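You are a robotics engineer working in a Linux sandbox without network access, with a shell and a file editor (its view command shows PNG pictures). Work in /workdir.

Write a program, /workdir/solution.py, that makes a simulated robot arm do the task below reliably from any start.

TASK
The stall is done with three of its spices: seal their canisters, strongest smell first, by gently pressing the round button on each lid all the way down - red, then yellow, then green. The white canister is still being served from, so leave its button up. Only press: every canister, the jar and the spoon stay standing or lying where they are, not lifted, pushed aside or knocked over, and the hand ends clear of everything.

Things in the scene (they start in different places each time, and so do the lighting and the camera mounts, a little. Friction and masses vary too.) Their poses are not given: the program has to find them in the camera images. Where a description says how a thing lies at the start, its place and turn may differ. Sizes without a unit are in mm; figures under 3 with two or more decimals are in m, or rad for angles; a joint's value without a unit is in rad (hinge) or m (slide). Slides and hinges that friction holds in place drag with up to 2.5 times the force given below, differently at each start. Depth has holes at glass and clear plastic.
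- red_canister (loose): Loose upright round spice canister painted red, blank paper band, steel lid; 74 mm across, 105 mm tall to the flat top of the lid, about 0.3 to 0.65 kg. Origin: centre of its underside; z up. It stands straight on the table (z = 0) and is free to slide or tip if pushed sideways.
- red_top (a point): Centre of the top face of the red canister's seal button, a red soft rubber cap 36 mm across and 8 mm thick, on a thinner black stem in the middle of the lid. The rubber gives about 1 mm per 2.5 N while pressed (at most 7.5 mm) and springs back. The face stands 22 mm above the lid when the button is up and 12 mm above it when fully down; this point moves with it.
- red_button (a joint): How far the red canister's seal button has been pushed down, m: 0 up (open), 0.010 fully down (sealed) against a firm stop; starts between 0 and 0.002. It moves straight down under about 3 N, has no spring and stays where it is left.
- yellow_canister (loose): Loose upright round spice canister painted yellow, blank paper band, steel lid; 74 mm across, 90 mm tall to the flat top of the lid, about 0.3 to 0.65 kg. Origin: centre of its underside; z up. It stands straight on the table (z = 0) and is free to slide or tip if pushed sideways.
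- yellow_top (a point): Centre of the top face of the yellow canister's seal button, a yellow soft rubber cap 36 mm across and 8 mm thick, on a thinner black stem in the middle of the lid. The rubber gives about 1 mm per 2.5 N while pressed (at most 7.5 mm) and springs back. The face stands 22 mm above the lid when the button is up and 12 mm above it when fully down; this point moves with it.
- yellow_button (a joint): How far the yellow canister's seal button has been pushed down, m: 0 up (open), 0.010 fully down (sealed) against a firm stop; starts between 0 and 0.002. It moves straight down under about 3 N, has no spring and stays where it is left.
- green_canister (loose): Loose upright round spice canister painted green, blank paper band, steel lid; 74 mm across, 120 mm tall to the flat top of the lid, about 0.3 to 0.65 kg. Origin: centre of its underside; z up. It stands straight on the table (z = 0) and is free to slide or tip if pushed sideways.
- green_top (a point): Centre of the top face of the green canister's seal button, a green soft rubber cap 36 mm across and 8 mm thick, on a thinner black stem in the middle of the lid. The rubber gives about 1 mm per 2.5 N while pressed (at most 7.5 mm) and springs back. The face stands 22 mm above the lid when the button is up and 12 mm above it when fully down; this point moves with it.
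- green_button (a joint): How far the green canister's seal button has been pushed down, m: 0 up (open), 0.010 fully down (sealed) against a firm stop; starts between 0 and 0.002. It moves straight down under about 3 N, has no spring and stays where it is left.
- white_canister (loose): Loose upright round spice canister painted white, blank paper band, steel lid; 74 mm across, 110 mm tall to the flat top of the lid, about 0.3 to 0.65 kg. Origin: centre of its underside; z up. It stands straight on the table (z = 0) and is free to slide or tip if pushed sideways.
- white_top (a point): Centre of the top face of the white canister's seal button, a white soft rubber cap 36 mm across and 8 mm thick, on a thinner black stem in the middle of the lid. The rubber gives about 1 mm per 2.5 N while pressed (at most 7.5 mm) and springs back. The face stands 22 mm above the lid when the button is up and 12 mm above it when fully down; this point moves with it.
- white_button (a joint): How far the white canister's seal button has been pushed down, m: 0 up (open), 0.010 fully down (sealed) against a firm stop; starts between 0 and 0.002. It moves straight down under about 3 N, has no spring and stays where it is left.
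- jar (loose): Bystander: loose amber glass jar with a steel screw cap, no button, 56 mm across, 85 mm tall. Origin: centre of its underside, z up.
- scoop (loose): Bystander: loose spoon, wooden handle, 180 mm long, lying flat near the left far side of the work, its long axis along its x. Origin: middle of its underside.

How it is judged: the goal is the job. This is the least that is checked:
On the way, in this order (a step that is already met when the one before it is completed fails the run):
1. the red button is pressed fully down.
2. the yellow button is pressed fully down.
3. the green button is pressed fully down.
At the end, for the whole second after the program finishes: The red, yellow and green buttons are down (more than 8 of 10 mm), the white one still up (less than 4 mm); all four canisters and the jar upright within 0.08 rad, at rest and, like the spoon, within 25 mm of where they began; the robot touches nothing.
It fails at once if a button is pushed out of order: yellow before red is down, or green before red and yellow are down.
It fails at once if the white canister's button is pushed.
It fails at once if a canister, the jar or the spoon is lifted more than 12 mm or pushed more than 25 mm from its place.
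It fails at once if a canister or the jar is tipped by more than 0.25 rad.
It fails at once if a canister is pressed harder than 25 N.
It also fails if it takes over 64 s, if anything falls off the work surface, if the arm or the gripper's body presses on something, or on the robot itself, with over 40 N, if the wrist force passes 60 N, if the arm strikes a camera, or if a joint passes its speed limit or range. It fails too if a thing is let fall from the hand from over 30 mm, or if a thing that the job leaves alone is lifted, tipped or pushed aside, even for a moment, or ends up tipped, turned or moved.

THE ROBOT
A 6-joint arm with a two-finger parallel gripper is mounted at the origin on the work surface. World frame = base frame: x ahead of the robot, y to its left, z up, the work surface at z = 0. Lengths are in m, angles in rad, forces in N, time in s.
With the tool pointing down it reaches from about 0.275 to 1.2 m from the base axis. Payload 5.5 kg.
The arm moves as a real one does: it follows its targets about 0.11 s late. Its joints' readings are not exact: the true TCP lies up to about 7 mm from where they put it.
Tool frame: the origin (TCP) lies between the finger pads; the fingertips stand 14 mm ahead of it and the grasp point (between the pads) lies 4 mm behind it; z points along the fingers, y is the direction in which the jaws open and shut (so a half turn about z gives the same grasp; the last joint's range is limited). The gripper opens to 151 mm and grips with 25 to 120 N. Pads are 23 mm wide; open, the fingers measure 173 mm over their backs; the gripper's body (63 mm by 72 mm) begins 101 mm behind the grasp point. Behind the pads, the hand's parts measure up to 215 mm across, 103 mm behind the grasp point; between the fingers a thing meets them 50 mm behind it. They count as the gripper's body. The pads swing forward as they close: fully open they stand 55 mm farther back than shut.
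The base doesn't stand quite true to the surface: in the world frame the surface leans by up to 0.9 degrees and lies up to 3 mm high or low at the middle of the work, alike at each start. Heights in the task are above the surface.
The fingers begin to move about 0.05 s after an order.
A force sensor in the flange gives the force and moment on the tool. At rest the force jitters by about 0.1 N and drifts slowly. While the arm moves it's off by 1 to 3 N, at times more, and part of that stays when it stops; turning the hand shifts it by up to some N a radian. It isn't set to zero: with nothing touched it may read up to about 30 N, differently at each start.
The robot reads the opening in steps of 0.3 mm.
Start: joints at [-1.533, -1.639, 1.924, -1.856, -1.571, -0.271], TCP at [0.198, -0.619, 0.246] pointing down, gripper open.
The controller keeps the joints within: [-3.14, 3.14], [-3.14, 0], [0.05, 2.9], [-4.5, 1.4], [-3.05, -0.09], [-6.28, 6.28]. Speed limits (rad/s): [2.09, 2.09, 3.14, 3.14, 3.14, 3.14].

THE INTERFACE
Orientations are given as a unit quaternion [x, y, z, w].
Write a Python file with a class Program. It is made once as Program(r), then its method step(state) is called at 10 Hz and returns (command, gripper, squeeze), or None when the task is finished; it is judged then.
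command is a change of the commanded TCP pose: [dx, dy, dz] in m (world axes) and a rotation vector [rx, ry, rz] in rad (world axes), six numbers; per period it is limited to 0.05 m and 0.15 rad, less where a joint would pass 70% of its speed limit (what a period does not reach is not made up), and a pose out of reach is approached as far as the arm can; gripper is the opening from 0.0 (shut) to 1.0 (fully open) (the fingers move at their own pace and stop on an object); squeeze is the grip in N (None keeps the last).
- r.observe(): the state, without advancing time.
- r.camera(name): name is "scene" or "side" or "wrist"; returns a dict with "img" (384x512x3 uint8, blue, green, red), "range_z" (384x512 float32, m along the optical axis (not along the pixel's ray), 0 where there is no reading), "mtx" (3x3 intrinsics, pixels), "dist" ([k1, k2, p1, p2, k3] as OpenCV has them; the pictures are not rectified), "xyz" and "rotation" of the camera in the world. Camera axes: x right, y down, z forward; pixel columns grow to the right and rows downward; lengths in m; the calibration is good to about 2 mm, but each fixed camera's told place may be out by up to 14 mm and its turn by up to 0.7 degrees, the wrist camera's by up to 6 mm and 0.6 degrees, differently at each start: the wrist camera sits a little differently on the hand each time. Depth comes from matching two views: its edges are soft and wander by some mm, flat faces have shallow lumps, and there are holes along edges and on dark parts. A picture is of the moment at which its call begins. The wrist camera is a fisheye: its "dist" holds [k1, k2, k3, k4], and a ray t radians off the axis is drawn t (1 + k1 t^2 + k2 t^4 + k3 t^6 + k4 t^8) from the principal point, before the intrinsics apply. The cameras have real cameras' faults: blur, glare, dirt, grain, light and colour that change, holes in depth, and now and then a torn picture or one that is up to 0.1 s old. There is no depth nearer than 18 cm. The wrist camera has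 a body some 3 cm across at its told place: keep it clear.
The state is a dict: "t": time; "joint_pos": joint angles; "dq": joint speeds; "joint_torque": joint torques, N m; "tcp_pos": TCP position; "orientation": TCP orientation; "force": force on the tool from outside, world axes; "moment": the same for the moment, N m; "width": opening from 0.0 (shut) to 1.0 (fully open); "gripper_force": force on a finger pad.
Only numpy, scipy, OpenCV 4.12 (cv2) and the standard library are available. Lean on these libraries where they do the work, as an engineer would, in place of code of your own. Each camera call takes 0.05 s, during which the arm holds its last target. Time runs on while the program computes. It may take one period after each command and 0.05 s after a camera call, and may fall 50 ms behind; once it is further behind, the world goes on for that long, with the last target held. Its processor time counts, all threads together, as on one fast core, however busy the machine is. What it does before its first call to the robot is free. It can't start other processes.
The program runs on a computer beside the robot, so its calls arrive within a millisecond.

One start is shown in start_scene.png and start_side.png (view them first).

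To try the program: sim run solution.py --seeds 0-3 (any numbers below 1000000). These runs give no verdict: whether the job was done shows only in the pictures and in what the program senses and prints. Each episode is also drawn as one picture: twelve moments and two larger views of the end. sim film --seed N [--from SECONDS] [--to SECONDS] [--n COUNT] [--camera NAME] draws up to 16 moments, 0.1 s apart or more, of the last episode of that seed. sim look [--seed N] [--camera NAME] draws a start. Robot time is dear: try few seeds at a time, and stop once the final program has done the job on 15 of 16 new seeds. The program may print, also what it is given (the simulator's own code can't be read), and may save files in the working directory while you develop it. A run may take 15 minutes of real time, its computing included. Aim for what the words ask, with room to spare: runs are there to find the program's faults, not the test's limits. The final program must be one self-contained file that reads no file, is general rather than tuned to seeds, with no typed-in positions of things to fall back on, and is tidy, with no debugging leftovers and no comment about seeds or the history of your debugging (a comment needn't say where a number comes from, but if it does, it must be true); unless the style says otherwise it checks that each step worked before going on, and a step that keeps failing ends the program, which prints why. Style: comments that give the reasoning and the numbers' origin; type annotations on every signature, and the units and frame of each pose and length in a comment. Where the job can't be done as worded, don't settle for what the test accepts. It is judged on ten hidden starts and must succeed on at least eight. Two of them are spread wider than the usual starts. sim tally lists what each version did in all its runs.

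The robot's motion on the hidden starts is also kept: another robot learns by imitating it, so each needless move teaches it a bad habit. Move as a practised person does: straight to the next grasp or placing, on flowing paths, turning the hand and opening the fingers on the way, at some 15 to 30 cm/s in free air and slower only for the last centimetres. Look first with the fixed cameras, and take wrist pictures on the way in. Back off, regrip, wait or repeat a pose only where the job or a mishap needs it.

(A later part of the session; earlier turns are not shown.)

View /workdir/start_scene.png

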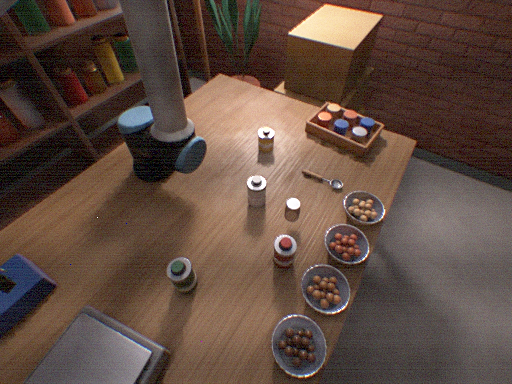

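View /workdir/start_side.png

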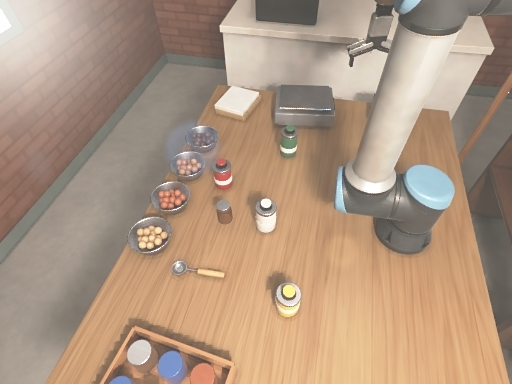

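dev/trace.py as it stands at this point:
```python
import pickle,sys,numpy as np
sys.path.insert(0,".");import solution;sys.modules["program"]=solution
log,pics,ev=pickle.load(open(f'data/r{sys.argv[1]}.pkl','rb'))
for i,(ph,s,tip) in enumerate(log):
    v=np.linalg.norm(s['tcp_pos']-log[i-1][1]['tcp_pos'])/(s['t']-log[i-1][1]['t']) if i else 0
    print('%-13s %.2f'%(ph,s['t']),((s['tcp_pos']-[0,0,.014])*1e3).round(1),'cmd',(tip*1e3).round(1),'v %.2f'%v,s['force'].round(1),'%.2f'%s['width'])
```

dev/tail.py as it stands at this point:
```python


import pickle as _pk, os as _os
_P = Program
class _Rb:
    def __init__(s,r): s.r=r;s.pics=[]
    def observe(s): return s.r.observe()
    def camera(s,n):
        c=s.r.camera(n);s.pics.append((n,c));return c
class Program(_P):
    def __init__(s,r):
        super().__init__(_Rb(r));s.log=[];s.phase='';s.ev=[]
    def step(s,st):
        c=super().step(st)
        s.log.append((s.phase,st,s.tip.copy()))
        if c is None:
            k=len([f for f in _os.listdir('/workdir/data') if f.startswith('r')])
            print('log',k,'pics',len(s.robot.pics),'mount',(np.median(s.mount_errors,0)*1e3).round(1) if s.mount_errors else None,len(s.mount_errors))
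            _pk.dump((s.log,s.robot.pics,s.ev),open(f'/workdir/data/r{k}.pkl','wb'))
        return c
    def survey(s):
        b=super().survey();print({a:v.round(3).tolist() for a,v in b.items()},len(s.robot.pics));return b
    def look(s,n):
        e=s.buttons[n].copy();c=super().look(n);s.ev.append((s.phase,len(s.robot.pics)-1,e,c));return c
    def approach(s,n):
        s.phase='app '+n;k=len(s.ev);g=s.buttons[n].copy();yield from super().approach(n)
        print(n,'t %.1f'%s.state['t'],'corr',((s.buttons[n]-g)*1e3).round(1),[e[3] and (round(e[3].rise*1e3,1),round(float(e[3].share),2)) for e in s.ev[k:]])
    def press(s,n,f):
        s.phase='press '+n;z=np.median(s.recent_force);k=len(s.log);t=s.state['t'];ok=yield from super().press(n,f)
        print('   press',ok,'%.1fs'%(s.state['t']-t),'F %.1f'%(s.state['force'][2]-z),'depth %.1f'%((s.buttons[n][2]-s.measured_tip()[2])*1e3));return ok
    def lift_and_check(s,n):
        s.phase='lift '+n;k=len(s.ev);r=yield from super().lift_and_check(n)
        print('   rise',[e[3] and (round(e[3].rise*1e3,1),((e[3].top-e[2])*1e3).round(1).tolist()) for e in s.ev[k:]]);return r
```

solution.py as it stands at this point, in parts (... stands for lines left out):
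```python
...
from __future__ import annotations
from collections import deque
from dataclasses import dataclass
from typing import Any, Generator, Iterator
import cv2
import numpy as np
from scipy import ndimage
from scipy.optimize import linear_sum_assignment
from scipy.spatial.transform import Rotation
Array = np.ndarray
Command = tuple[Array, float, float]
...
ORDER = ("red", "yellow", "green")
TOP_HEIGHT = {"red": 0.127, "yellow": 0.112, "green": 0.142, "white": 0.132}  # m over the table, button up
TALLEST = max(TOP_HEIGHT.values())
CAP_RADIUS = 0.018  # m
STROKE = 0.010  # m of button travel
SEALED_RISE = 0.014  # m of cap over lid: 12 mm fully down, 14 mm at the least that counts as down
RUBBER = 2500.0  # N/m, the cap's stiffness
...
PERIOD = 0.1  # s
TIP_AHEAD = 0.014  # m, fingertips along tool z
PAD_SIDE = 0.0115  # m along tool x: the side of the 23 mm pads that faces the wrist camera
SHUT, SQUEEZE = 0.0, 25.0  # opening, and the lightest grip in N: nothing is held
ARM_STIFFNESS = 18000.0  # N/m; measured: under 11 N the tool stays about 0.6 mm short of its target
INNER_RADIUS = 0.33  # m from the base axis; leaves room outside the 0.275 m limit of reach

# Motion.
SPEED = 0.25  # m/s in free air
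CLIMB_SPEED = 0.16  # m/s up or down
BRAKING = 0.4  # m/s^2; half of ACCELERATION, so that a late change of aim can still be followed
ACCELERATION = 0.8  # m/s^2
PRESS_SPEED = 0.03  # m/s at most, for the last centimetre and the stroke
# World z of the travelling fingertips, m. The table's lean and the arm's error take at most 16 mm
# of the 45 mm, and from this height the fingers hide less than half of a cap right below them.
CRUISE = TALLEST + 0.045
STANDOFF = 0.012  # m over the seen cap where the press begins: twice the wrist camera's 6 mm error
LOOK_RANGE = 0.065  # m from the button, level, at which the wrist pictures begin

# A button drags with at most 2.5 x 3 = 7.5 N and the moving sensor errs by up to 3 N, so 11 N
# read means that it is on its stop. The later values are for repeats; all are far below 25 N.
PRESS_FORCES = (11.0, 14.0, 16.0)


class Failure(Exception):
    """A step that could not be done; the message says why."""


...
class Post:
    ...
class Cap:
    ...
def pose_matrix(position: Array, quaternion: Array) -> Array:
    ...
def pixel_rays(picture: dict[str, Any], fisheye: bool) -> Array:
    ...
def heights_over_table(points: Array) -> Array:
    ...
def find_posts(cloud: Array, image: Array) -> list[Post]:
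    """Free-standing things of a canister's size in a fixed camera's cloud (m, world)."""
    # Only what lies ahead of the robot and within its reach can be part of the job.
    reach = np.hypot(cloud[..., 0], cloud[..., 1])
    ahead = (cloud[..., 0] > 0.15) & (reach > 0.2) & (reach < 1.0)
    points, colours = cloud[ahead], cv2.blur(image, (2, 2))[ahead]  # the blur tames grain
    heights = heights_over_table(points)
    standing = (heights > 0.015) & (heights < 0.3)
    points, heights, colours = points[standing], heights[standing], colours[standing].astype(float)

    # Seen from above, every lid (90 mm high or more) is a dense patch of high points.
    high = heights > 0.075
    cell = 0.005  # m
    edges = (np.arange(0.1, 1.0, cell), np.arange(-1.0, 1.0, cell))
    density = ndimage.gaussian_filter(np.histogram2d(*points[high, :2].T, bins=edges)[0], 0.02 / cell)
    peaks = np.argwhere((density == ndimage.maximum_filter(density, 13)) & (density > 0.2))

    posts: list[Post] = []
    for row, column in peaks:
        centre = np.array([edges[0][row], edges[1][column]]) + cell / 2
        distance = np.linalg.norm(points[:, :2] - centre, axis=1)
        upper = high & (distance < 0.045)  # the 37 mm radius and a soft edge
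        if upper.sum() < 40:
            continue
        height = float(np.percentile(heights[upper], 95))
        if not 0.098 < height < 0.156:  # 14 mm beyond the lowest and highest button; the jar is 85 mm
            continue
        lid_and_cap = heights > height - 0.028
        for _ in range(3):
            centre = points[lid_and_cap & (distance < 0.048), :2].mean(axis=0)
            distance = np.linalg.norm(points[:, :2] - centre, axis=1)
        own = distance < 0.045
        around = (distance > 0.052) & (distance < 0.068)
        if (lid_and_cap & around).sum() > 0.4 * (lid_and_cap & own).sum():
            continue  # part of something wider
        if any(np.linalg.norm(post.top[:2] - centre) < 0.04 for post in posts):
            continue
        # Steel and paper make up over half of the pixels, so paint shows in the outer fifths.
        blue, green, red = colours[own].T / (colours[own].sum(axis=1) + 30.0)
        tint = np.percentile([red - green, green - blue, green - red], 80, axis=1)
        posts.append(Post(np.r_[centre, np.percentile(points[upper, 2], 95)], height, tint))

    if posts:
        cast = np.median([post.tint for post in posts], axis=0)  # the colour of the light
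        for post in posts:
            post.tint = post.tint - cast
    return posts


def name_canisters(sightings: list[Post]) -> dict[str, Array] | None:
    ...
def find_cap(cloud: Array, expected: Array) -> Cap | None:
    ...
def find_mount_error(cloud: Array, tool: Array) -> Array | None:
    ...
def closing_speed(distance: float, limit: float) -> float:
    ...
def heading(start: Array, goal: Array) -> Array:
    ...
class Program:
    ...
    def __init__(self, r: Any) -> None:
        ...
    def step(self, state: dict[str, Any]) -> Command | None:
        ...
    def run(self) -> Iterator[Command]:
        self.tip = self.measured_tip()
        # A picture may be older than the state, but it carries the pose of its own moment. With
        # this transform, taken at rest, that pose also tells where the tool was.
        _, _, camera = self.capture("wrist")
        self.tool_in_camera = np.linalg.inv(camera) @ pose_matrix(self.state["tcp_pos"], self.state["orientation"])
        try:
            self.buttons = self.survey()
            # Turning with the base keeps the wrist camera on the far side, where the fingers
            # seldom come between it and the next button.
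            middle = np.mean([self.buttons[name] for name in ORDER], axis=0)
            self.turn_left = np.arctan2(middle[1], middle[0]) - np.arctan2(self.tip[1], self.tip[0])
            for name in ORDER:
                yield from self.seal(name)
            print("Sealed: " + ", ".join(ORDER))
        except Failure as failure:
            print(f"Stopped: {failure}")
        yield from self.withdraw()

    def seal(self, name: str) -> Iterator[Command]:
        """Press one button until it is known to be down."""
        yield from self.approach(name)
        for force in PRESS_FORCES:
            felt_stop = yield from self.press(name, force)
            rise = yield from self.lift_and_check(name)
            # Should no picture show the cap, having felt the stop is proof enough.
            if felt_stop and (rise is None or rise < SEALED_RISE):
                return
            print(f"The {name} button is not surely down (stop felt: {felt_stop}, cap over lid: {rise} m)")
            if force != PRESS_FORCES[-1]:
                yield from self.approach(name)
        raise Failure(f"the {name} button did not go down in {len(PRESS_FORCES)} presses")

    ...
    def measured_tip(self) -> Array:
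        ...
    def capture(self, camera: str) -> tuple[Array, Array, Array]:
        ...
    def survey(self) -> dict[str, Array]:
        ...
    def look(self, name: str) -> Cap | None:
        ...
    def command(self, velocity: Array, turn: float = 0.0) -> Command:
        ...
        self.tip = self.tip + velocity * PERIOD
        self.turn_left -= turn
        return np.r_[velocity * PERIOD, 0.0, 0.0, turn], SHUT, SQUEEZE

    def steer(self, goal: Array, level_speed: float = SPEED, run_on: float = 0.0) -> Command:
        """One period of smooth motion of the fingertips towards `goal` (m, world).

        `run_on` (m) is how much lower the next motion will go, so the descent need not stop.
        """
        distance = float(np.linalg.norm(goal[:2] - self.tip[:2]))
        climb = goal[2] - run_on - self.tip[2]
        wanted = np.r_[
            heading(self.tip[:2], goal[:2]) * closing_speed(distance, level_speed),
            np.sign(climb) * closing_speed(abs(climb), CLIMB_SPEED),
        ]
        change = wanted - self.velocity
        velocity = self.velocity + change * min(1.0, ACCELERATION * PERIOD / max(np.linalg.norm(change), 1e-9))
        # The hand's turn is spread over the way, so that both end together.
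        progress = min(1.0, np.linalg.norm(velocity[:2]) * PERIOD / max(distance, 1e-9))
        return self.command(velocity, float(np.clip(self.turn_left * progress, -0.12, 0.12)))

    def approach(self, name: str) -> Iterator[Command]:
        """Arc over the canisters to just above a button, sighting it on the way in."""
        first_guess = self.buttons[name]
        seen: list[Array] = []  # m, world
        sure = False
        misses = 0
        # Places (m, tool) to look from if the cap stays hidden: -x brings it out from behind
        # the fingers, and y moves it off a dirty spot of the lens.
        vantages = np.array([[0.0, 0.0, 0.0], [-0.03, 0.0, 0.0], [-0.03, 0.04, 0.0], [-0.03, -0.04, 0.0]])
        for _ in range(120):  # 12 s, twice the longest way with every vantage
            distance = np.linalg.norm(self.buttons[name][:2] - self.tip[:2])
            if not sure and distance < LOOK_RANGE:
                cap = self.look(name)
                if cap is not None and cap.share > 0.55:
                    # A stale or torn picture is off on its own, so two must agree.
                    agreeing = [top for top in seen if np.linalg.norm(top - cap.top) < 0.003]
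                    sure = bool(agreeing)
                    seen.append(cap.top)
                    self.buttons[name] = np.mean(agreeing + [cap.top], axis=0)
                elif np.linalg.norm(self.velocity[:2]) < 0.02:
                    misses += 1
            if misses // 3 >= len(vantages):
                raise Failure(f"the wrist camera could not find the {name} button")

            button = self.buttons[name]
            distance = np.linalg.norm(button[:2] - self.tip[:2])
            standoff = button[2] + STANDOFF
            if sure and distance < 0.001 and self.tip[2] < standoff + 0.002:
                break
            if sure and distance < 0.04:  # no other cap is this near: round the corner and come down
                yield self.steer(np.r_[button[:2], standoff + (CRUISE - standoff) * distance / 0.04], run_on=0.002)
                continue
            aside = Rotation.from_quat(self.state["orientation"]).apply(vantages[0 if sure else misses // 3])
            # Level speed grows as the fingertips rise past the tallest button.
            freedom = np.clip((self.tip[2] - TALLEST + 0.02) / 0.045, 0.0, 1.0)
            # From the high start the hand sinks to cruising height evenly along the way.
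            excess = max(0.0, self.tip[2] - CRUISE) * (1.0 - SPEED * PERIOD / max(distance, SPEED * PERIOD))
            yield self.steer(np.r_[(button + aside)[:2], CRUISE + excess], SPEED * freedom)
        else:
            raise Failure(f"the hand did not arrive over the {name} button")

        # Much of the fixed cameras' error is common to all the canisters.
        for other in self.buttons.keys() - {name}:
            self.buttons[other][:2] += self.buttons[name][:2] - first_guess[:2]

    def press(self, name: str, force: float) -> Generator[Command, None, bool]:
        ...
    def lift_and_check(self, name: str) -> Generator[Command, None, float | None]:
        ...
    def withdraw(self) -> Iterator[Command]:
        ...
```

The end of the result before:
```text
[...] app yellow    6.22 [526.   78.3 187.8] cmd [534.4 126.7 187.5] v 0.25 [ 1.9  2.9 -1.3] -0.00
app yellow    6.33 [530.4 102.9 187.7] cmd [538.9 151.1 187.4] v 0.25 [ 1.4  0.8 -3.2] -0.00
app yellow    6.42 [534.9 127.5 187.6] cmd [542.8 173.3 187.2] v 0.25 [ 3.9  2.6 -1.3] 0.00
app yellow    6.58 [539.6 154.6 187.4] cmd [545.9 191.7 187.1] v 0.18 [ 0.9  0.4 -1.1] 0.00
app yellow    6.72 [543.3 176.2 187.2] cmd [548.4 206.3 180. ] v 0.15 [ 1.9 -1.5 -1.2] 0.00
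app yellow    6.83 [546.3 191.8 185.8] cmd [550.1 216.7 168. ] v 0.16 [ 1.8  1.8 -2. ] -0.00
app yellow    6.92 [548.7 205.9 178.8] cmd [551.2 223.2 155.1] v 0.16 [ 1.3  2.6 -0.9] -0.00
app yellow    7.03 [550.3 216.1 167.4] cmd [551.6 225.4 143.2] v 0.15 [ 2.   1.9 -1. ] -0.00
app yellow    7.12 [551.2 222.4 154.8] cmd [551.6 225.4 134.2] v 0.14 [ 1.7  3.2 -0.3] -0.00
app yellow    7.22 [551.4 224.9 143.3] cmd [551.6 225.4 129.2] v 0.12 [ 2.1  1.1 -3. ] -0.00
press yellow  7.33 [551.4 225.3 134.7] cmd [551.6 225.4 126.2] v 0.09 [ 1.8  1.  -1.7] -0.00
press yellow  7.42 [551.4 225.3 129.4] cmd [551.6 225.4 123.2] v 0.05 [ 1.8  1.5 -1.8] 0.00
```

```bash
cd /workdir; sim film --seed 4 --from 9.3 --to 12.3 --n 16 --camera wrist
```

```text
picture: /workdir/pics/part_0_4.png
```

View /workdir/pics/part_0_4.png

```bash
cd /workdir; cat > dev/ev.py <<'E'
import pickle,sys,numpy as np,cv2
sys.path.insert(0,".");import solution;sys.modules["program"]=solution
rows=[]
for k in sys.argv[1:]:
    log,pics,ev=pickle.load(open(f'data/r{k}.pkl','rb'))
    a=[];b=[]
    for ph,i,e,c in ev[:12]:
        p=pics[i][1];z=p['range_z'];zz=cv2.applyColorMap(np.clip((z-0.2)/0.14*255,0,255).astype('u1'),cv2.COLORMAP_TURBO); zz[z==0]=0
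        im=p['img'][100:280,140:310].copy();cv2.putText(im,ph+(' %.2f'%c.share if c else ' none'),(2,12),0,0.45,(255,0,0))
        a.append(im);b.append(zz[100:280,140:310])
    while len(a)<12:a.append(a[0]*0);b.append(a[0]*0)
    rows+=[np.hstack(a),np.hstack(b)]
cv2.imwrite('pics/ev.png',np.vstack(rows))
E
python3 dev/ev.py 1 2 3 4
```

View /workdir/pics/ev.png

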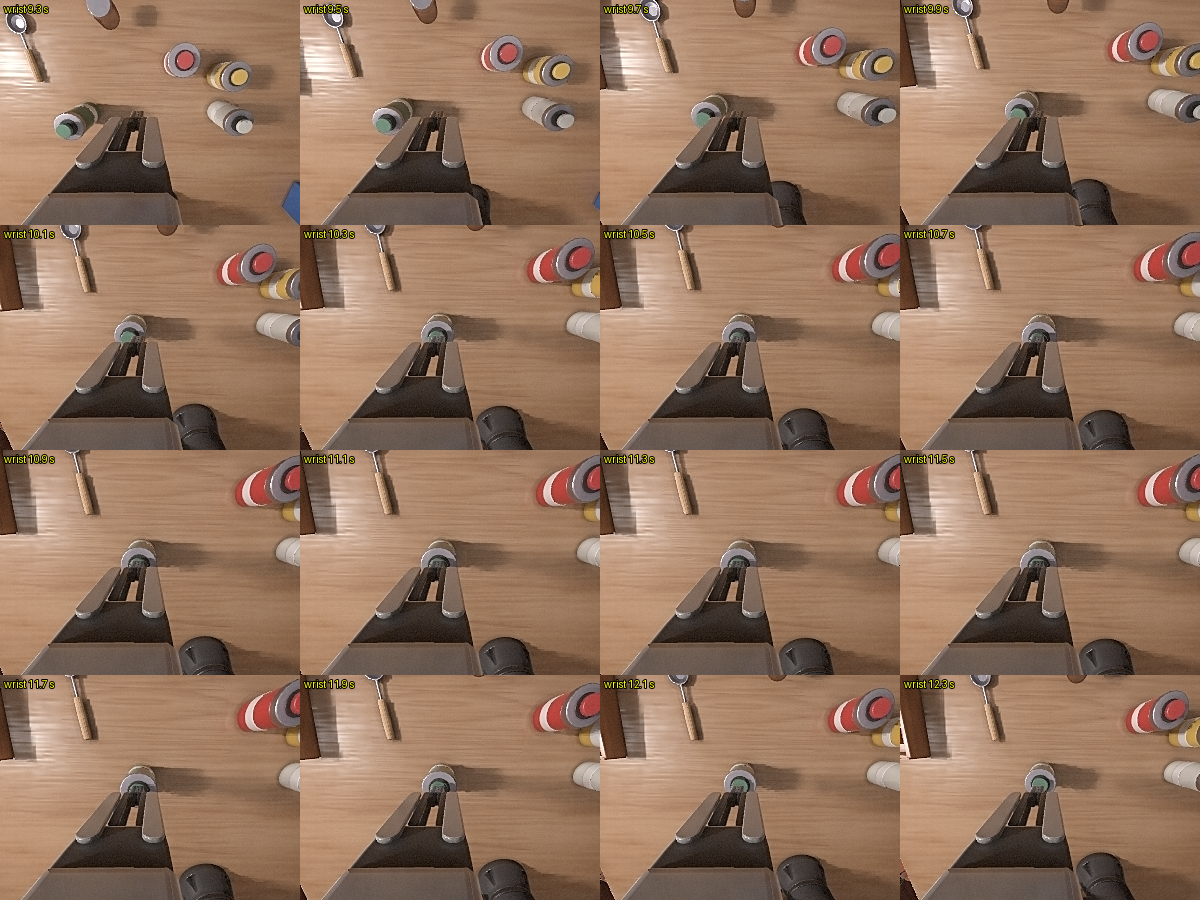

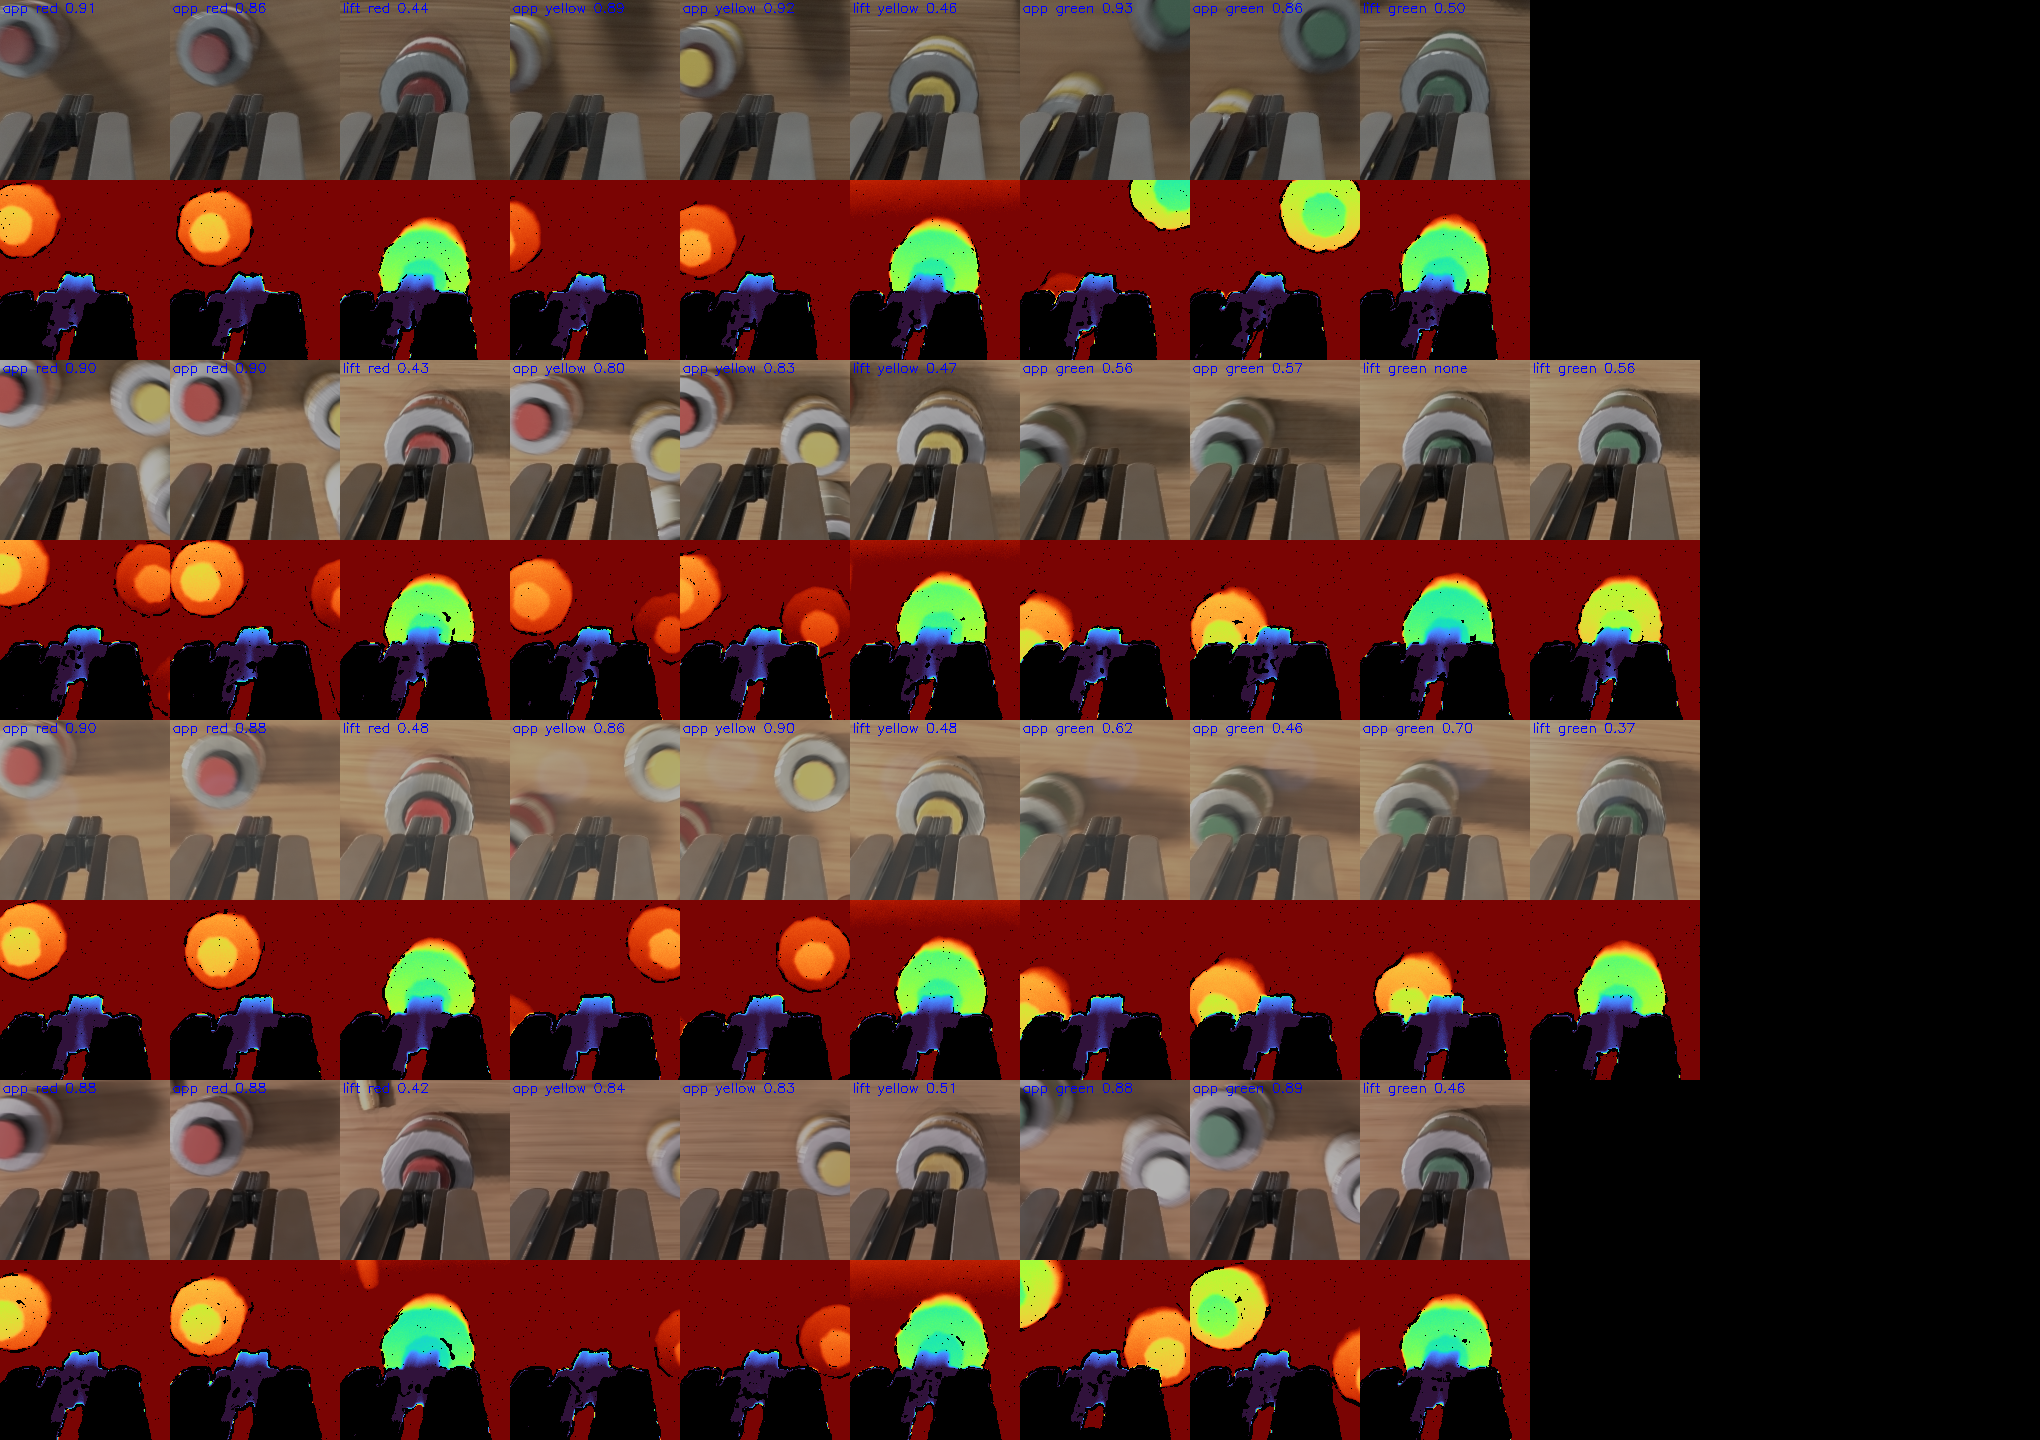

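```bash
cd /workdir; cat > dev/fault.py <<'E'
_Q=Program
class Program(_Q):
    weak=True;blind=11
    def press(s,n,f):
        if s.weak: s.weak=False;f=3.0
        return (yield from super().press(n,f))
    def look(s,n):
        c=super().look(n)
        if n=='yellow' and s.blind>0: s.blind-=1;return None
        return c
E
cat solution.py dev/tail.py dev/fault.py > dev/dbgf.py; sim run dev/dbgf.py --seeds 5; python3 dev/trace.py 5 | sed -n 25,110p
```

```text
seed 5: ran (18.55 s)
  peaks (forces smoothed over 0.04 s; joint_speed as a share of its limit): {'wrist_N': 14.94, 'joint_speed': 0.26}
  printed:
    {'red': [0.663, 0.201, 0.127], 'yellow': [0.465, 0.094, 0.109], 'green': [0.498, -0.218, 0.135], 'white': [0.531, -0.045, 0.13]} 3
    red t 4.5 corr [7.5 1.8 4.3] [(21.5, 0.87), (21.3, 0.89)]
       press True 1.3s F 3.7 depth 0.9
       rise [None, (19.5, [1.9, 0.1, -2.0]), (19.4, [1.8, 0.2, -2.0]), (19.5, [1.2, 0.7, -1.9])]
    The red button is not surely down (stop felt: True, cap over lid: 0.019485337324731095 m)
    red t 7.2 corr [-0.1  0.6 -2. ] [(19.4, 0.55), (19.4, 0.6)]
       press True 1.0s F 15.1 depth 11.4
       rise [(11.7, [3.8, -1.5, -7.8])]
    yellow t 11.9 corr [-3.3 -0.9  4.2] [None, None, None, None, (19.9, 0.59), (20.2, 0.65), (20.0, 0.67), (20.1, 0.67), (20.0, 0.68), (20.0, 0.76), (20.0, 0.84), (19.9, 0.87), (20.0, 0.83)]
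       press True 1.1s F 12.1 depth 11.3
       rise [(11.7, [4.8, -1.7, -8.4])]
    green t 15.3 corr [-5.2 -4.3  4.6] [(20.1, 0.85), (20.0, 0.85)]
       press True 1.2s F 12.3 depth 11.0
       rise [(11.8, [4.2, -3.2, -8.5])]
    Sealed: red, yellow, green
    log 5 pics 29 mount [4.6 2.7 0. ] 26
seed 5 drawn, picture: /workdir/pics/film_13_5.png
1 run
app red       2.55 [ 468.7 -142.   205.9] cmd [492.6 -99.2 203.5] v 0.25 [-0.6 -7.6 -1. ] 0.00
app red       2.65 [ 481.  -120.3  204.6] cmd [505.  -77.5 202.3] v 0.25 [-1.1 -7.3  0.7] 0.00
app red       2.75 [493.4 -98.6 203.5] cmd [517.3 -55.7 201.1] v 0.25 [-1.  -7.2 -1.5] 0.00
app red       2.85 [505.7 -76.8 202.3] cmd [529.7 -34.  199.9] v 0.25 [-0.9 -7.2 -1.4] 0.00
app red       2.95 [518.  -55.1 201.1] cmd [542.  -12.2 198.7] v 0.25 [ 0.2 -7.7 -0.3] 0.00
app red       3.05 [530.4 -33.4 199.9] cmd [554.3   9.5 197.5] v 0.25 [-0.6 -8.2 -2.7] 0.00
app red       3.15 [542.7 -11.6 198.8] cmd [566.7  31.2 196.3] v 0.25 [-1.6 -9.7 -0.7] 0.00
app red       3.25 [555.   10.1 197.6] cmd [579.   53.  195.1] v 0.25 [-1.7 -7.3  1.6] 0.00
app red       3.35 [567.4  31.9 196.4] cmd [591.3  74.7 193.9] v 0.25 [-0.2 -7.5  0.2] -0.00
app red       3.45 [579.7  53.6 195.2] cmd [603.7  96.5 192.8] v 0.25 [-3.5 -9.  -0.7] 0.00
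app red       3.55 [592.   75.4 194. ] cmd [616.  118.2 191.6] v 0.25 [-0.5 -9.7 -0.8] 0.00
app red       3.65 [604.4  97.1 192.9] cmd [628.4 140.  190.4] v 0.25 [-1.4 -6.2 -2.9] 0.00
app red       3.75 [616.7 118.8 191.7] cmd [639.1 159.  189.2] v 0.25 [-0.6 -9.6 -1.3] 0.00
app red       3.85 [628.7 140.  190.5] cmd [650.4 174.2 188.2] v 0.24 [-0.8 -9.7 -2.7] -0.00
app red       4.00 [641.  161.2 189. ] cmd [659.  186.5 181.8] v 0.16 [-0.7 -9.  -1.2] 0.00
app red       4.15 [651.9 176.1 186.9] cmd [665.2 195.4 171.6] v 0.12 [-2.3 -9.4 -0.4] 0.00
app red       4.25 [659.2 186.4 180.9] cmd [669.2 201.1 160.9] v 0.14 [-0.1 -7.2  0.9] -0.00
app red       4.35 [665.1 195.  171.2] cmd [670.7 203.2 151.2] v 0.14 [ 0.2 -7.4  0.6] -0.00
app red       4.45 [668.8 200.5 160.8] cmd [670.7 203.2 144.2] v 0.12 [-0.2 -6.2  0.3] -0.00
press red     4.55 [670.3 202.7 151.3] cmd [670.7 203.2 141.2] v 0.10 [-1.6 -8.8 -0.8] -0.00
press red     4.65 [670.5 203.1 144.7] cmd [670.7 203.2 138.2] v 0.07 [-0.3 -7.5 -1.7] 0.00
press red     4.75 [670.6 203.2 141. ] cmd [670.7 203.2 135.5] v 0.04 [-1.1 -7.4 -0.4] -0.00
press red     4.85 [670.7 203.2 138.1] cmd [670.7 203.2 135.5] v 0.03 [-1.7 -7.6 -0.9] 0.00
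press red     4.95 [670.6 203.2 135.9] cmd [670.7 203.2 133.9] v 0.02 [-1.5 -7.6 -0.9] -0.00
press red     5.05 [670.7 203.2 135.2] cmd [670.7 203.2 133.4] v 0.01 [-1.2 -7.5 -0.4] -0.00
press red     5.15 [670.7 203.2 134. ] cmd [670.7 203.2 132.3] v 0.01 [-0.6 -7.5  0. ] 0.00
press red     5.25 [670.7 203.2 133.3] cmd [670.7 203.2 132.1] v 0.01 [-1.5 -7.9  1.3] 0.00
press red     5.35 [670.7 203.2 132.5] cmd [670.7 203.2 131.7] v 0.01 [-1.7 -8.   2.2] 0.00
press red     5.45 [670.7 203.2 132.2] cmd [670.7 203.2 131.3] v 0.00 [-1.8 -8.3  1.9] 0.00
press red     5.55 [670.8 203.2 131.9] cmd [670.7 203.2 130.9] v 0.00 [-1.5 -8.6  1.8] 0.00
press red     5.65 [670.7 203.3 131.4] cmd [670.7 203.2 130.4] v 0.00 [-2.3 -8.6  1.6] 0.00
press red     5.75 [670.8 203.3 131. ] cmd [670.7 203.2 130.2] v 0.00 [-1.6 -8.4  2.4] 0.00
lift red      5.85 [670.7 203.3 130.6] cmd [670.7 203.2 138.1] v 0.00 [-1.7 -8.9  2.8] 0.00
lift red      5.95 [670.6 203.2 132. ] cmd [670.7 203.2 154. ] v 0.01 [-1.2 -8.4 -1.5] 0.00
lift red      6.05 [670.3 203.2 140. ] cmd [670.7 203.2 168.4] v 0.08 [ 0.1 -9.2 -3. ] 0.00
lift red      6.20 [670.7 203.2 156.3] cmd [670.7 203.2 178.7] v 0.11 [-1.7 -8.8 -2.8] 0.00
lift red      6.35 [670.8 203.2 169.9] cmd [670.7 203.2 185.1] v 0.09 [-0.5 -8.9 -2.9] 0.00
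app red       6.50 [670.8 203.2 179.7] cmd [670.6 203.8 187. ] v 0.06 [ 0.3 -8.5 -2.2] 0.00
app red       6.70 [670.7 203.3 185.5] cmd [670.6 204.1 180.9] v 0.03 [-0.6 -8.3 -1.1] 0.00
app red       6.85 [670.9 203.9 185.7] cmd [670.6 203.9 166.8] v 0.00 [-0.1 -7.9 -1.1] 0.00
app red       6.95 [671.  204.1 179.1] cmd [670.6 203.8 153.9] v 0.07 [-0.1 -7.2 -0.4] 0.00
app red       7.05 [670.8 203.9 166.4] cmd [670.6 203.8 145. ] v 0.13 [-0.7 -8.1 -0.3] 0.00
app red       7.15 [670.6 203.8 154.3] cmd [670.6 203.8 140.1] v 0.12 [-2.4 -8.2 -0.9] 0.00
press red     7.25 [670.4 203.8 145.4] cmd [670.6 203.8 137.1] v 0.09 [-1.  -9.2 -0.2] -0.00
press red     7.35 [670.4 203.8 140.2] cmd [670.6 203.8 134.1] v 0.05 [-0.9 -8.1 -0.7] 0.00
press red     7.45 [670.5 203.8 136.9] cmd [670.6 203.8 131.1] v 0.03 [-1.4 -8.8 -0.6] 0.00
press red     7.55 [670.6 203.8 134. ] cmd [670.6 203.8 128.1] v 0.03 [-1.6 -8.2 -0.5] -0.00
press red     7.65 [670.6 203.8 131. ] cmd [670.6 203.8 125.1] v 0.03 [-1.1 -8.1  1.2] 0.00
press red     7.75 [670.7 203.9 128.1] cmd [670.6 203.8 122.5] v 0.03 [-2.3 -7.8  2.5] 0.00
press red     7.85 [670.7 203.9 125.3] cmd [670.6 203.8 119.5] v 0.03 [-2.  -8.7  1.8] 0.00
press red     7.95 [670.7 203.9 122.6] cmd [670.6 203.8 117.2] v 0.03 [-2.1 -7.3  3.1] 0.00
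press red     8.05 [670.9 203.9 120. ] cmd [670.6 203.8 117.1] v 0.03 [-3.4 -7.5  9.2] 0.00
press red     8.15 [671.  204.  118.4] cmd [670.6 203.8 117.1] v 0.02 [-5.4 -7.6 13.2] 0.00
lift red      8.25 [671.2 204.  118.1] cmd [670.6 203.8 125. ] v 0.00 [-5.5 -7.6 14. ] 0.00
lift red      8.35 [671.  203.9 119.7] cmd [670.6 203.8 141. ] v 0.02 [-2.3 -7.7  8.5] 0.00
lift red      8.45 [670.5 203.8 127.4] cmd [670.6 203.8 157. ] v 0.08 [-0.4 -7.6 -3.6] 0.00
app yellow    8.55 [670.5 203.8 141.6] cmd [663.6 200.1 172. ] v 0.14 [ 0.2 -6.7 -2. ] -0.00
app yellow    8.70 [669.1 202.9 159.5] cmd [650.  192.7 184.5] v 0.12 [ 1.8 -8.7 -3. ] -0.00
app yellow    8.80 [661.7 198.9 172.2] cmd [631.4 182.7 191.1] v 0.15 [ 1.6 -6.3 -0.9] -0.00
app yellow    8.90 [648.4 191.6 183.8] cmd [609.5 170.9 190.7] v 0.19 [ 1.1 -7.4  0.2] -0.00
app yellow    9.00 [630.2 181.6 190.1] cmd [587.5 159.  190.1] v 0.22 [-0.8 -8.5  0.6] -0.00
app yellow    9.10 [608.7 170.2 190.9] cmd [565.5 147.2 189.5] v 0.24 [-3.2 -8.4 -0.4] 0.00
app yellow    9.20 [586.7 158.3 190.4] cmd [543.5 135.3 188.9] v 0.25 [-1.  -8.7 -0.7] 0.00
app yellow    9.30 [564.6 146.4 189.8] cmd [522.8 124.2 188.3] v 0.25 [-0.8 -8.5 -0.7] 0.00
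app yellow    9.40 [542.9 134.7 189.2] cmd [505.6 114.9 187.8] v 0.25 [ 0.  -7.2 -2.4] 0.00
app yellow    9.55 [520.2 122.6 188.4] cmd [491.9 107.5 187.3] v 0.17 [ 0.7 -7.5 -1.5] -0.00
app yellow    9.70 [503.5 113.7 187.8] cmd [481.8 102.  187. ] v 0.13 [ 1.  -7.1 -0.1] -0.00
app yellow    9.85 [490.4 106.7 187.3] cmd [475.1  98.5 187. ] v 0.10 [ 0.1 -8.2 -0.2] 0.00
app yellow    10.00 [480.8 101.5 187. ] cmd [472.2  96.9 187. ] v 0.07 [-0.6 -7.9 -0.6] -0.00
app yellow    10.15 [474.9  98.3 187. ] cmd [472.2  96.9 187. ] v 0.05 [-0.2 -8.  -1. ] -0.00
app yellow    10.30 [472.4  97.  187. ] cmd [472.2  96.9 187. ] v 0.02 [-0.5 -8.3 -1.6] -0.00
app yellow    10.45 [472.2  96.9 187. ] cmd [472.2  96.9 187. ] v 0.00 [-0.2 -8.  -1.2] -0.00
app yellow    10.60 [472.2  96.9 187. ] cmd [464.2  96.5 187. ] v 0.00 [-0.4 -8.  -1.2] 0.00
app yellow    10.75 [470.3  96.7 187. ] cmd [452.8  96.  187. ] v 0.01 [ 0.8 -7.7 -1. ] 0.00
app yellow    10.90 [462.   96.4 187. ] cmd [445.4  95.6 187. ] v 0.06 [-0.5 -8.2 -0.7] 0.00
app yellow    11.05 [451.8  95.9 187. ] cmd [440.2  94.7 187. ] v 0.07 [ 0.5 -7.9 -0.1] 0.00
app yellow    11.20 [444.7  95.4 187. ] cmd [441.9  94.3 183. ] v 0.05 [ 0.3 -8.1 -0.9] 0.00
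app yellow    11.35 [441.   94.7 186.2] cmd [450.6  94.7 175.1] v 0.03 [-0.5 -8.  -0.7] 0.00
app yellow    11.45 [443.9  94.5 182. ] cmd [460.8  95.4 163.1] v 0.05 [-2.8 -8.1  0.5] 0.00
app yellow    11.55 [451.8  94.8 174. ] cmd [467.1  95.8 150.1] v 0.11 [-1.5 -8.8  0.6] 0.00
app yellow    11.65 [460.7  95.3 162.5] cmd [468.9  96.  137.9] v 0.15 [ 0.5 -8.1  0.4] 0.00
app yellow    11.75 [466.4  95.7 149.8] cmd [468.9  96.  128.7] v 0.14 [-1.6 -8.9 -2. ] 0.00
app yellow    11.85 [468.4  95.9 138. ] cmd [468.9  96.  123.5] v 0.12 [-0.5 -8.9 -0.1] 0.00
press yellow  11.95 [468.7  96.  129.1] cmd [468.9  96.  120.5] v 0.09 [-1.2 -8.3 -1.4] -0.00
press yellow  12.05 [468.7  96.  123.7] cmd [468.9  96.  117.5] v 0.05 [-0.8 -7.9 -1. ] -0.00
press yellow  12.15 [468.8  96.  120.4] cmd [468.9  96.  114.9] v 0.03 [-1.  -8.4  0.3] 0.00
```

```bash
cd /workdir; python3 - <<'E'
s=open('solution.py').read()
def rep(a,b,n=1):
    global s
    assert s.count(a)==n,(a,s.count(a))
    s=s.replace(a,b)
rep("(11.0, 14.0, 16.0)","(11.0, 13.0, 15.0)")
rep("take at most 16 mm\n# of the 45 mm, and from this height the fingers hide less than half of a cap right below them.","take up to about\n# 16 of the 45 mm, and from this height the fingers leave over half of a cap below them in view.")
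rep("Steel and paper make up over half of the pixels, so paint shows in the outer fifths.","Many of the pixels are steel or paper, so the most tinted fifth stands for the paint.")
rep("for _ in range(120):  # 12 s, twice the longest way with every vantage","for _ in range(120):  # periods; ample for the longest way and every vantage")
rep('''            print("Sealed: " + ", ".join(ORDER))
''','')
rep('''            # Should no picture show the cap, having felt the stop is proof enough.
            if felt_stop and (rise is None or rise < SEALED_RISE):
                return
            print(f"The {name} button is not surely down (stop felt: {felt_stop}, cap over lid: {rise} m)")
''','''            # Should no picture show the cap, having felt the stop is proof enough.
            sealed = felt_stop and (rise is None or rise < SEALED_RISE)
            felt = "stop felt" if felt_stop else "no stop felt"
            seen = "cap not seen" if rise is None else f"cap {rise * 1000:.1f} mm over the lid"
            print(f"{name}: {'sealed' if sealed else 'not sealed'} ({felt}, {seen})")
            if sealed:
                return
''')
rep('''        `run_on` (m) is how much lower the next motion will go, so the descent need not stop.''','''        `level_speed` (m/s) limits the level part. A descent brakes as if for a place `run_on` (m)
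        below the goal, so that it flows on into the press.''')
open('solution.py','w').write(s)
E
sed -n '/^class Program/,$p' solution.py; sim run solution.py --seeds 100-107
```

```text
class Program:
    """The job as one generator, which yields a command for each period."""

    def __init__(self, r: Any) -> None:
        self.robot = r
        self.state: dict[str, Any] = {}
        self.rays: dict[str, Array] = {}
        self.tip = np.zeros(3)  # m, world: the commanded place of the shut fingertips
        self.velocity = np.zeros(3)  # m/s, world, as last commanded
        self.turn_left = 0.0  # rad about world z that the hand has yet to turn
        self.buttons: dict[str, Array] = {}  # m, world: best estimate of each button's top
        self.tool_in_camera = np.eye(4)  # m, tool to wrist camera, as told
        self.mount_errors: list[Array] = []  # m, tool
        self.recent_force: deque[float] = deque(maxlen=9)  # N, world z
        self.job = self.run()

    def step(self, state: dict[str, Any]) -> Command | None:
        self.state = state
        self.recent_force.append(float(state["force"][2]))
        return next(self.job, None)

    def run(self) -> Iterator[Command]:
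        self.tip = self.measured_tip()
        # A picture may be older than the state, but it carries the pose of its own moment. With
        # this transform, taken at rest, that pose also tells where the tool was.
        _, _, camera = self.capture("wrist")
        self.tool_in_camera = np.linalg.inv(camera) @ pose_matrix(self.state["tcp_pos"], self.state["orientation"])
        try:
            self.buttons = self.survey()
            # Turning with the base keeps the wrist camera on the far side, where the fingers
            # seldom come between it and the next button.
            middle = np.mean([self.buttons[name] for name in ORDER], axis=0)
            self.turn_left = np.arctan2(middle[1], middle[0]) - np.arctan2(self.tip[1], self.tip[0])
            for name in ORDER:
                yield from self.seal(name)
        except Failure as failure:
            print(f"Stopped: {failure}")
        yield from self.withdraw()

    def seal(self, name: str) -> Iterator[Command]:
        """Press one button until it is known to be down."""
        yield from self.approach(name)
        for force in PRESS_FORCES:
            felt_stop = yield from self.press(name, force)
            rise = yield from self.lift_and_check(name)
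            # Should no picture show the cap, having felt the stop is proof enough.
            sealed = felt_stop and (rise is None or rise < SEALED_RISE)
            felt = "stop felt" if felt_stop else "no stop felt"
            seen = "cap not seen" if rise is None else f"cap {rise * 1000:.1f} mm over the lid"
            print(f"{name}: {'sealed' if sealed else 'not sealed'} ({felt}, {seen})")
            if sealed:
                return
            if force != PRESS_FORCES[-1]:
                yield from self.approach(name)
        raise Failure(f"the {name} button did not go down in {len(PRESS_FORCES)} presses")

    # Sensing

    def measured_tip(self) -> Array:
        """Where the shut fingertips are (m, world); the tool always points down."""
        return np.asarray(self.state["tcp_pos"], float) - [0.0, 0.0, TIP_AHEAD]

    def capture(self, camera: str) -> tuple[Array, Array, Array]:
        """A camera's cloud (m, world, NaN without depth), image and pose (4x4, m, camera to world)."""
        picture = self.robot.camera(camera)
        if camera not in self.rays:
            self.rays[camera] = pixel_rays(picture, fisheye=camera == "wrist")
        depth = cv2.medianBlur(np.asarray(picture["range_z"], np.float32), 3)  # fills pinholes
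        local = self.rays[camera] * np.where(depth > 0, depth, np.nan)[..., None]
        pose = pose_matrix(picture["xyz"], picture["rotation"])
        return cv2.transform(local, pose[:3]), picture["img"], pose

    def survey(self) -> dict[str, Array]:
        """Every canister's button top (m, world), from the fixed cameras."""
        sightings: list[Post] = []
        for _ in range(6):
            for camera in ("scene", "side"):
                cloud, image, _ = self.capture(camera)
                sightings += find_posts(cloud, image)
            buttons = name_canisters(sightings)
            if buttons is not None:
                return buttons
        raise Failure("the fixed cameras could not find and tell apart the four canisters")

    def look(self, name: str) -> Cap | None:
        """One button's cap from a wrist picture, corrected for the camera's mount."""
        cloud, _, camera = self.capture("wrist")
        tool = camera @ self.tool_in_camera
        if self.state["width"] < 0.02:
            error = find_mount_error(cloud, tool)
            if error is not None:
                self.mount_errors.append(error)
        cap = find_cap(cloud, self.buttons[name])
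        if cap is not None and self.mount_errors:
            cap.top = cap.top - tool[:3, :3] @ np.median(self.mount_errors, axis=0)
        return cap

    # Motion

    def command(self, velocity: Array, turn: float = 0.0) -> Command:
        """One period at `velocity` (m/s, world), turning by `turn` (rad about world z)."""
        self.velocity = velocity
        self.tip = self.tip + velocity * PERIOD
        self.turn_left -= turn
        return np.r_[velocity * PERIOD, 0.0, 0.0, turn], SHUT, SQUEEZE

    def steer(self, goal: Array, level_speed: float = SPEED, run_on: float = 0.0) -> Command:
        """One period of smooth motion of the fingertips towards `goal` (m, world).

        `level_speed` (m/s) limits the level part. A descent brakes as if for a place `run_on` (m)
        below the goal, so that it flows on into the press.
        """
        distance = float(np.linalg.norm(goal[:2] - self.tip[:2]))
        climb = goal[2] - run_on - self.tip[2]
        wanted = np.r_[
            heading(self.tip[:2], goal[:2]) * closing_speed(distance, level_speed),
            np.sign(climb) * closing_speed(abs(climb), CLIMB_SPEED),
        ]
        change = wanted - self.velocity
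        velocity = self.velocity + change * min(1.0, ACCELERATION * PERIOD / max(np.linalg.norm(change), 1e-9))
        # The hand's turn is spread over the way, so that both end together.
        progress = min(1.0, np.linalg.norm(velocity[:2]) * PERIOD / max(distance, 1e-9))
        return self.command(velocity, float(np.clip(self.turn_left * progress, -0.12, 0.12)))

    def approach(self, name: str) -> Iterator[Command]:
        """Arc over the canisters to just above a button, sighting it on the way in."""
        first_guess = self.buttons[name]
        seen: list[Array] = []  # m, world
        sure = False
        misses = 0
        # Places (m, tool) to look from if the cap stays hidden: -x brings it out from behind
        # the fingers, and y moves it off a dirty spot of the lens.
        vantages = np.array([[0.0, 0.0, 0.0], [-0.03, 0.0, 0.0], [-0.03, 0.04, 0.0], [-0.03, -0.04, 0.0]])
        for _ in range(120):  # periods; ample for the longest way and every vantage
            distance = np.linalg.norm(self.buttons[name][:2] - self.tip[:2])
            if not sure and distance < LOOK_RANGE:
                cap = self.look(name)
                if cap is not None and cap.share > 0.55:
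                    # A stale or torn picture is off on its own, so two must agree.
                    agreeing = [top for top in seen if np.linalg.norm(top - cap.top) < 0.003]
                    sure = bool(agreeing)
                    seen.append(cap.top)
                    self.buttons[name] = np.mean(agreeing + [cap.top], axis=0)
                elif np.linalg.norm(self.velocity[:2]) < 0.02:
                    misses += 1
            if misses // 3 >= len(vantages):
                raise Failure(f"the wrist camera could not find the {name} button")

            button = self.buttons[name]
            distance = np.linalg.norm(button[:2] - self.tip[:2])
            standoff = button[2] + STANDOFF
            if sure and distance < 0.001 and self.tip[2] < standoff + 0.002:
                break
            if sure and distance < 0.04:  # no other cap is this near: round the corner and come down
                yield self.steer(np.r_[button[:2], standoff + (CRUISE - standoff) * distance / 0.04], run_on=0.002)
                continue
            aside = Rotation.from_quat(self.state["orientation"]).apply(vantages[0 if sure else misses // 3])
            # Level speed grows as the fingertips rise past the tallest button.
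            freedom = np.clip((self.tip[2] - TALLEST + 0.02) / 0.045, 0.0, 1.0)
            # From the high start the hand sinks to cruising height evenly along the way.
            excess = max(0.0, self.tip[2] - CRUISE) * (1.0 - SPEED * PERIOD / max(distance, SPEED * PERIOD))
            yield self.steer(np.r_[(button + aside)[:2], CRUISE + excess], SPEED * freedom)
        else:
            raise Failure(f"the hand did not arrive over the {name} button")

        # Much of the fixed cameras' error is common to all the canisters.
        for other in self.buttons.keys() - {name}:
            self.buttons[other][:2] += self.buttons[name][:2] - first_guess[:2]

    def press(self, name: str, force: float) -> Generator[Command, None, bool]:
        """Push straight down until the button bears `force` (N); tell whether it did."""
        zero = np.median(self.recent_force)  # N, world z: the sensor's offset, read in free air
        aim = force + 1.5  # N; the force nears its aim ever more slowly, so aim a little past
        top = self.buttons[name][2]  # m, world z
        # Lowest place (m, world z): stroke, the rubber's give, and the standoff's allowance for error.
        floor = top - STROKE - aim / RUBBER - STANDOFF
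        held = 0
        for _ in range(50):
            felt = self.state["force"][2] - zero
            held = held + 1 if felt >= force else 0
            if held == 2:  # one reading alone may be a jolt
                return True
            # The target leads the fingertips by no more than the rubber can take up below the
            # aim, so the arm's lag cannot overshoot it wherever the stop is met.
            target = self.measured_tip()[2] - (aim - felt) / RUBBER - aim / ARM_STIFFNESS
            target = min(target, top + STANDOFF / 3)  # no need to wait for the arm while still above the cap
            if target < floor:
                break
            speed = np.clip((target - self.tip[2]) / PERIOD, -PRESS_SPEED, PRESS_SPEED)
            yield self.command(np.array([0.0, 0.0, speed]))
        return False

    def lift_and_check(self, name: str) -> Generator[Command, None, float | None]:
        """Rise off a button and, still rising, measure its cap's height over the lid (m)."""
        goal = np.r_[self.tip[:2], CRUISE]
        rise = None
        pictures = 0
        for _ in range(20):
            yield self.steer(goal)
            # From the cap's former height on, the fingertips are clear of it and the rubber is at rest.
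            if self.measured_tip()[2] > self.buttons[name][2] + 0.005:
                cap = self.look(name)
                pictures += 1
                rise = rise if cap is None else cap.rise
                if pictures == 4 or (rise is not None and rise < SEALED_RISE):
                    break
        return rise

    def withdraw(self) -> Iterator[Command]:
        """Come to rest clear of everything."""
        goal = np.r_[self.tip[:2], max(self.tip[2], CRUISE)]
        for _ in range(20):
            if np.linalg.norm(self.measured_tip() - goal) < 0.003:
                return
            yield self.steer(goal)
seed 100: ran (16.02 s, 0.23 s of it while the program computed)
  peaks (forces smoothed over 0.04 s; joint_speed as a share of its limit): {'wrist_N': 12.33, 'joint_speed': 0.39}
  printed:
    red: sealed (stop felt, cap 11.6 mm over the lid)
    yellow: sealed (stop felt, cap 11.6 mm over the lid)
    green: sealed (stop felt, cap 11.8 mm over the lid)
seed 101: ran (15.05 s, 0.15 s of it while the program computed)
  peaks (forces smoothed over 0.04 s; joint_speed as a share of its limit): {'wrist_N': 13.09, 'joint_speed': 0.27}
  printed:
    red: sealed (stop felt, cap 11.8 mm over the lid)
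    yellow: sealed (stop felt, cap 12.0 mm over the lid)
    green: sealed (stop felt, cap 11.9 mm over the lid)
seed 102: ran (14.85 s, 0.2 s of it while the program computed)
  peaks (forces smoothed over 0.04 s; joint_speed as a share of its limit): {'wrist_N': 12.35, 'joint_speed': 0.26}
  printed:
    red: sealed (stop felt, cap 11.6 mm over the lid)
    yellow: sealed (stop felt, cap 11.9 mm over the lid)
    green: sealed (stop felt, cap 11.8 mm over the lid)
seed 103: ran (15.74 s, 0.14 s of it while the program computed)
  peaks (forces smoothed over 0.04 s; joint_speed as a share of its limit): {'wrist_N': 13.38, 'joint_speed': 0.24}
  printed:
    red: sealed (stop felt, cap 11.7 mm over the lid)
    yellow: sealed (stop felt, cap 11.9 mm over the lid)
    green: sealed (stop felt, cap 11.8 mm over the lid)
seed 104: ran (16.4 s)
  peaks (forces smoothed over 0.04 s; joint_speed as a share of its limit): {'wrist_N': 12.67, 'joint_speed': 0.29}
  printed:
    red: sealed (stop felt, cap 11.5 mm over the lid)
    yellow: sealed (stop felt, cap 11.8 mm over the lid)
    green: sealed (stop felt, cap 11.9 mm over the lid)
seed 105: ran (13.0 s)
  peaks (forces smoothed over 0.04 s; joint_speed as a share of its limit): {'wrist_N': 13.35, 'joint_speed': 0.27}
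  printed:
    red: sealed (stop felt, cap 11.6 mm over the lid)
    yellow: sealed (stop felt, cap 11.7 mm over the lid)
    green: sealed (stop felt, cap 11.9 mm over the lid)
seed 106: ran (15.39 s, 0.09 s of it while the program computed)
  peaks (forces smoothed over 0.04 s; joint_speed as a share of its limit): {'wrist_N': 13.22, 'joint_speed': 0.25}
  printed:
    red: sealed (stop felt, cap 11.5 mm over the lid)
    yellow: sealed (stop felt, cap 11.8 mm over the lid)
    green: sealed (stop felt, cap 11.7 mm over the lid)
seed 107: ran (14.35 s, 0.1 s of it while the program computed)
  peaks (forces smoothed over 0.04 s; joint_speed as a share of its limit): {'wrist_N': 13.32, 'joint_speed': 0.24}
  printed:
    red: sealed (stop felt, cap 11.8 mm over the lid)
    yellow: sealed (stop felt, cap 11.7 mm over the lid)
    green: sealed (stop felt, cap 11.7 mm over the lid)
seed 100 drawn, picture: /workdir/pics/film_21_100.png
seed 101 drawn, picture: /workdir/pics/film_21_101.png
seed 102 drawn, picture: /workdir/pics/film_21_102.png
seed 103 drawn, picture: /workdir/pics/film_21_103.png
seed 104 drawn, picture: /workdir/pics/film_21_104.png
seed 105 drawn, picture: /workdir/pics/film_21_105.png
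seed 106 drawn, picture: /workdir/pics/film_21_106.png
seed 107 drawn, picture: /workdir/pics/film_21_107.png
8 run
```

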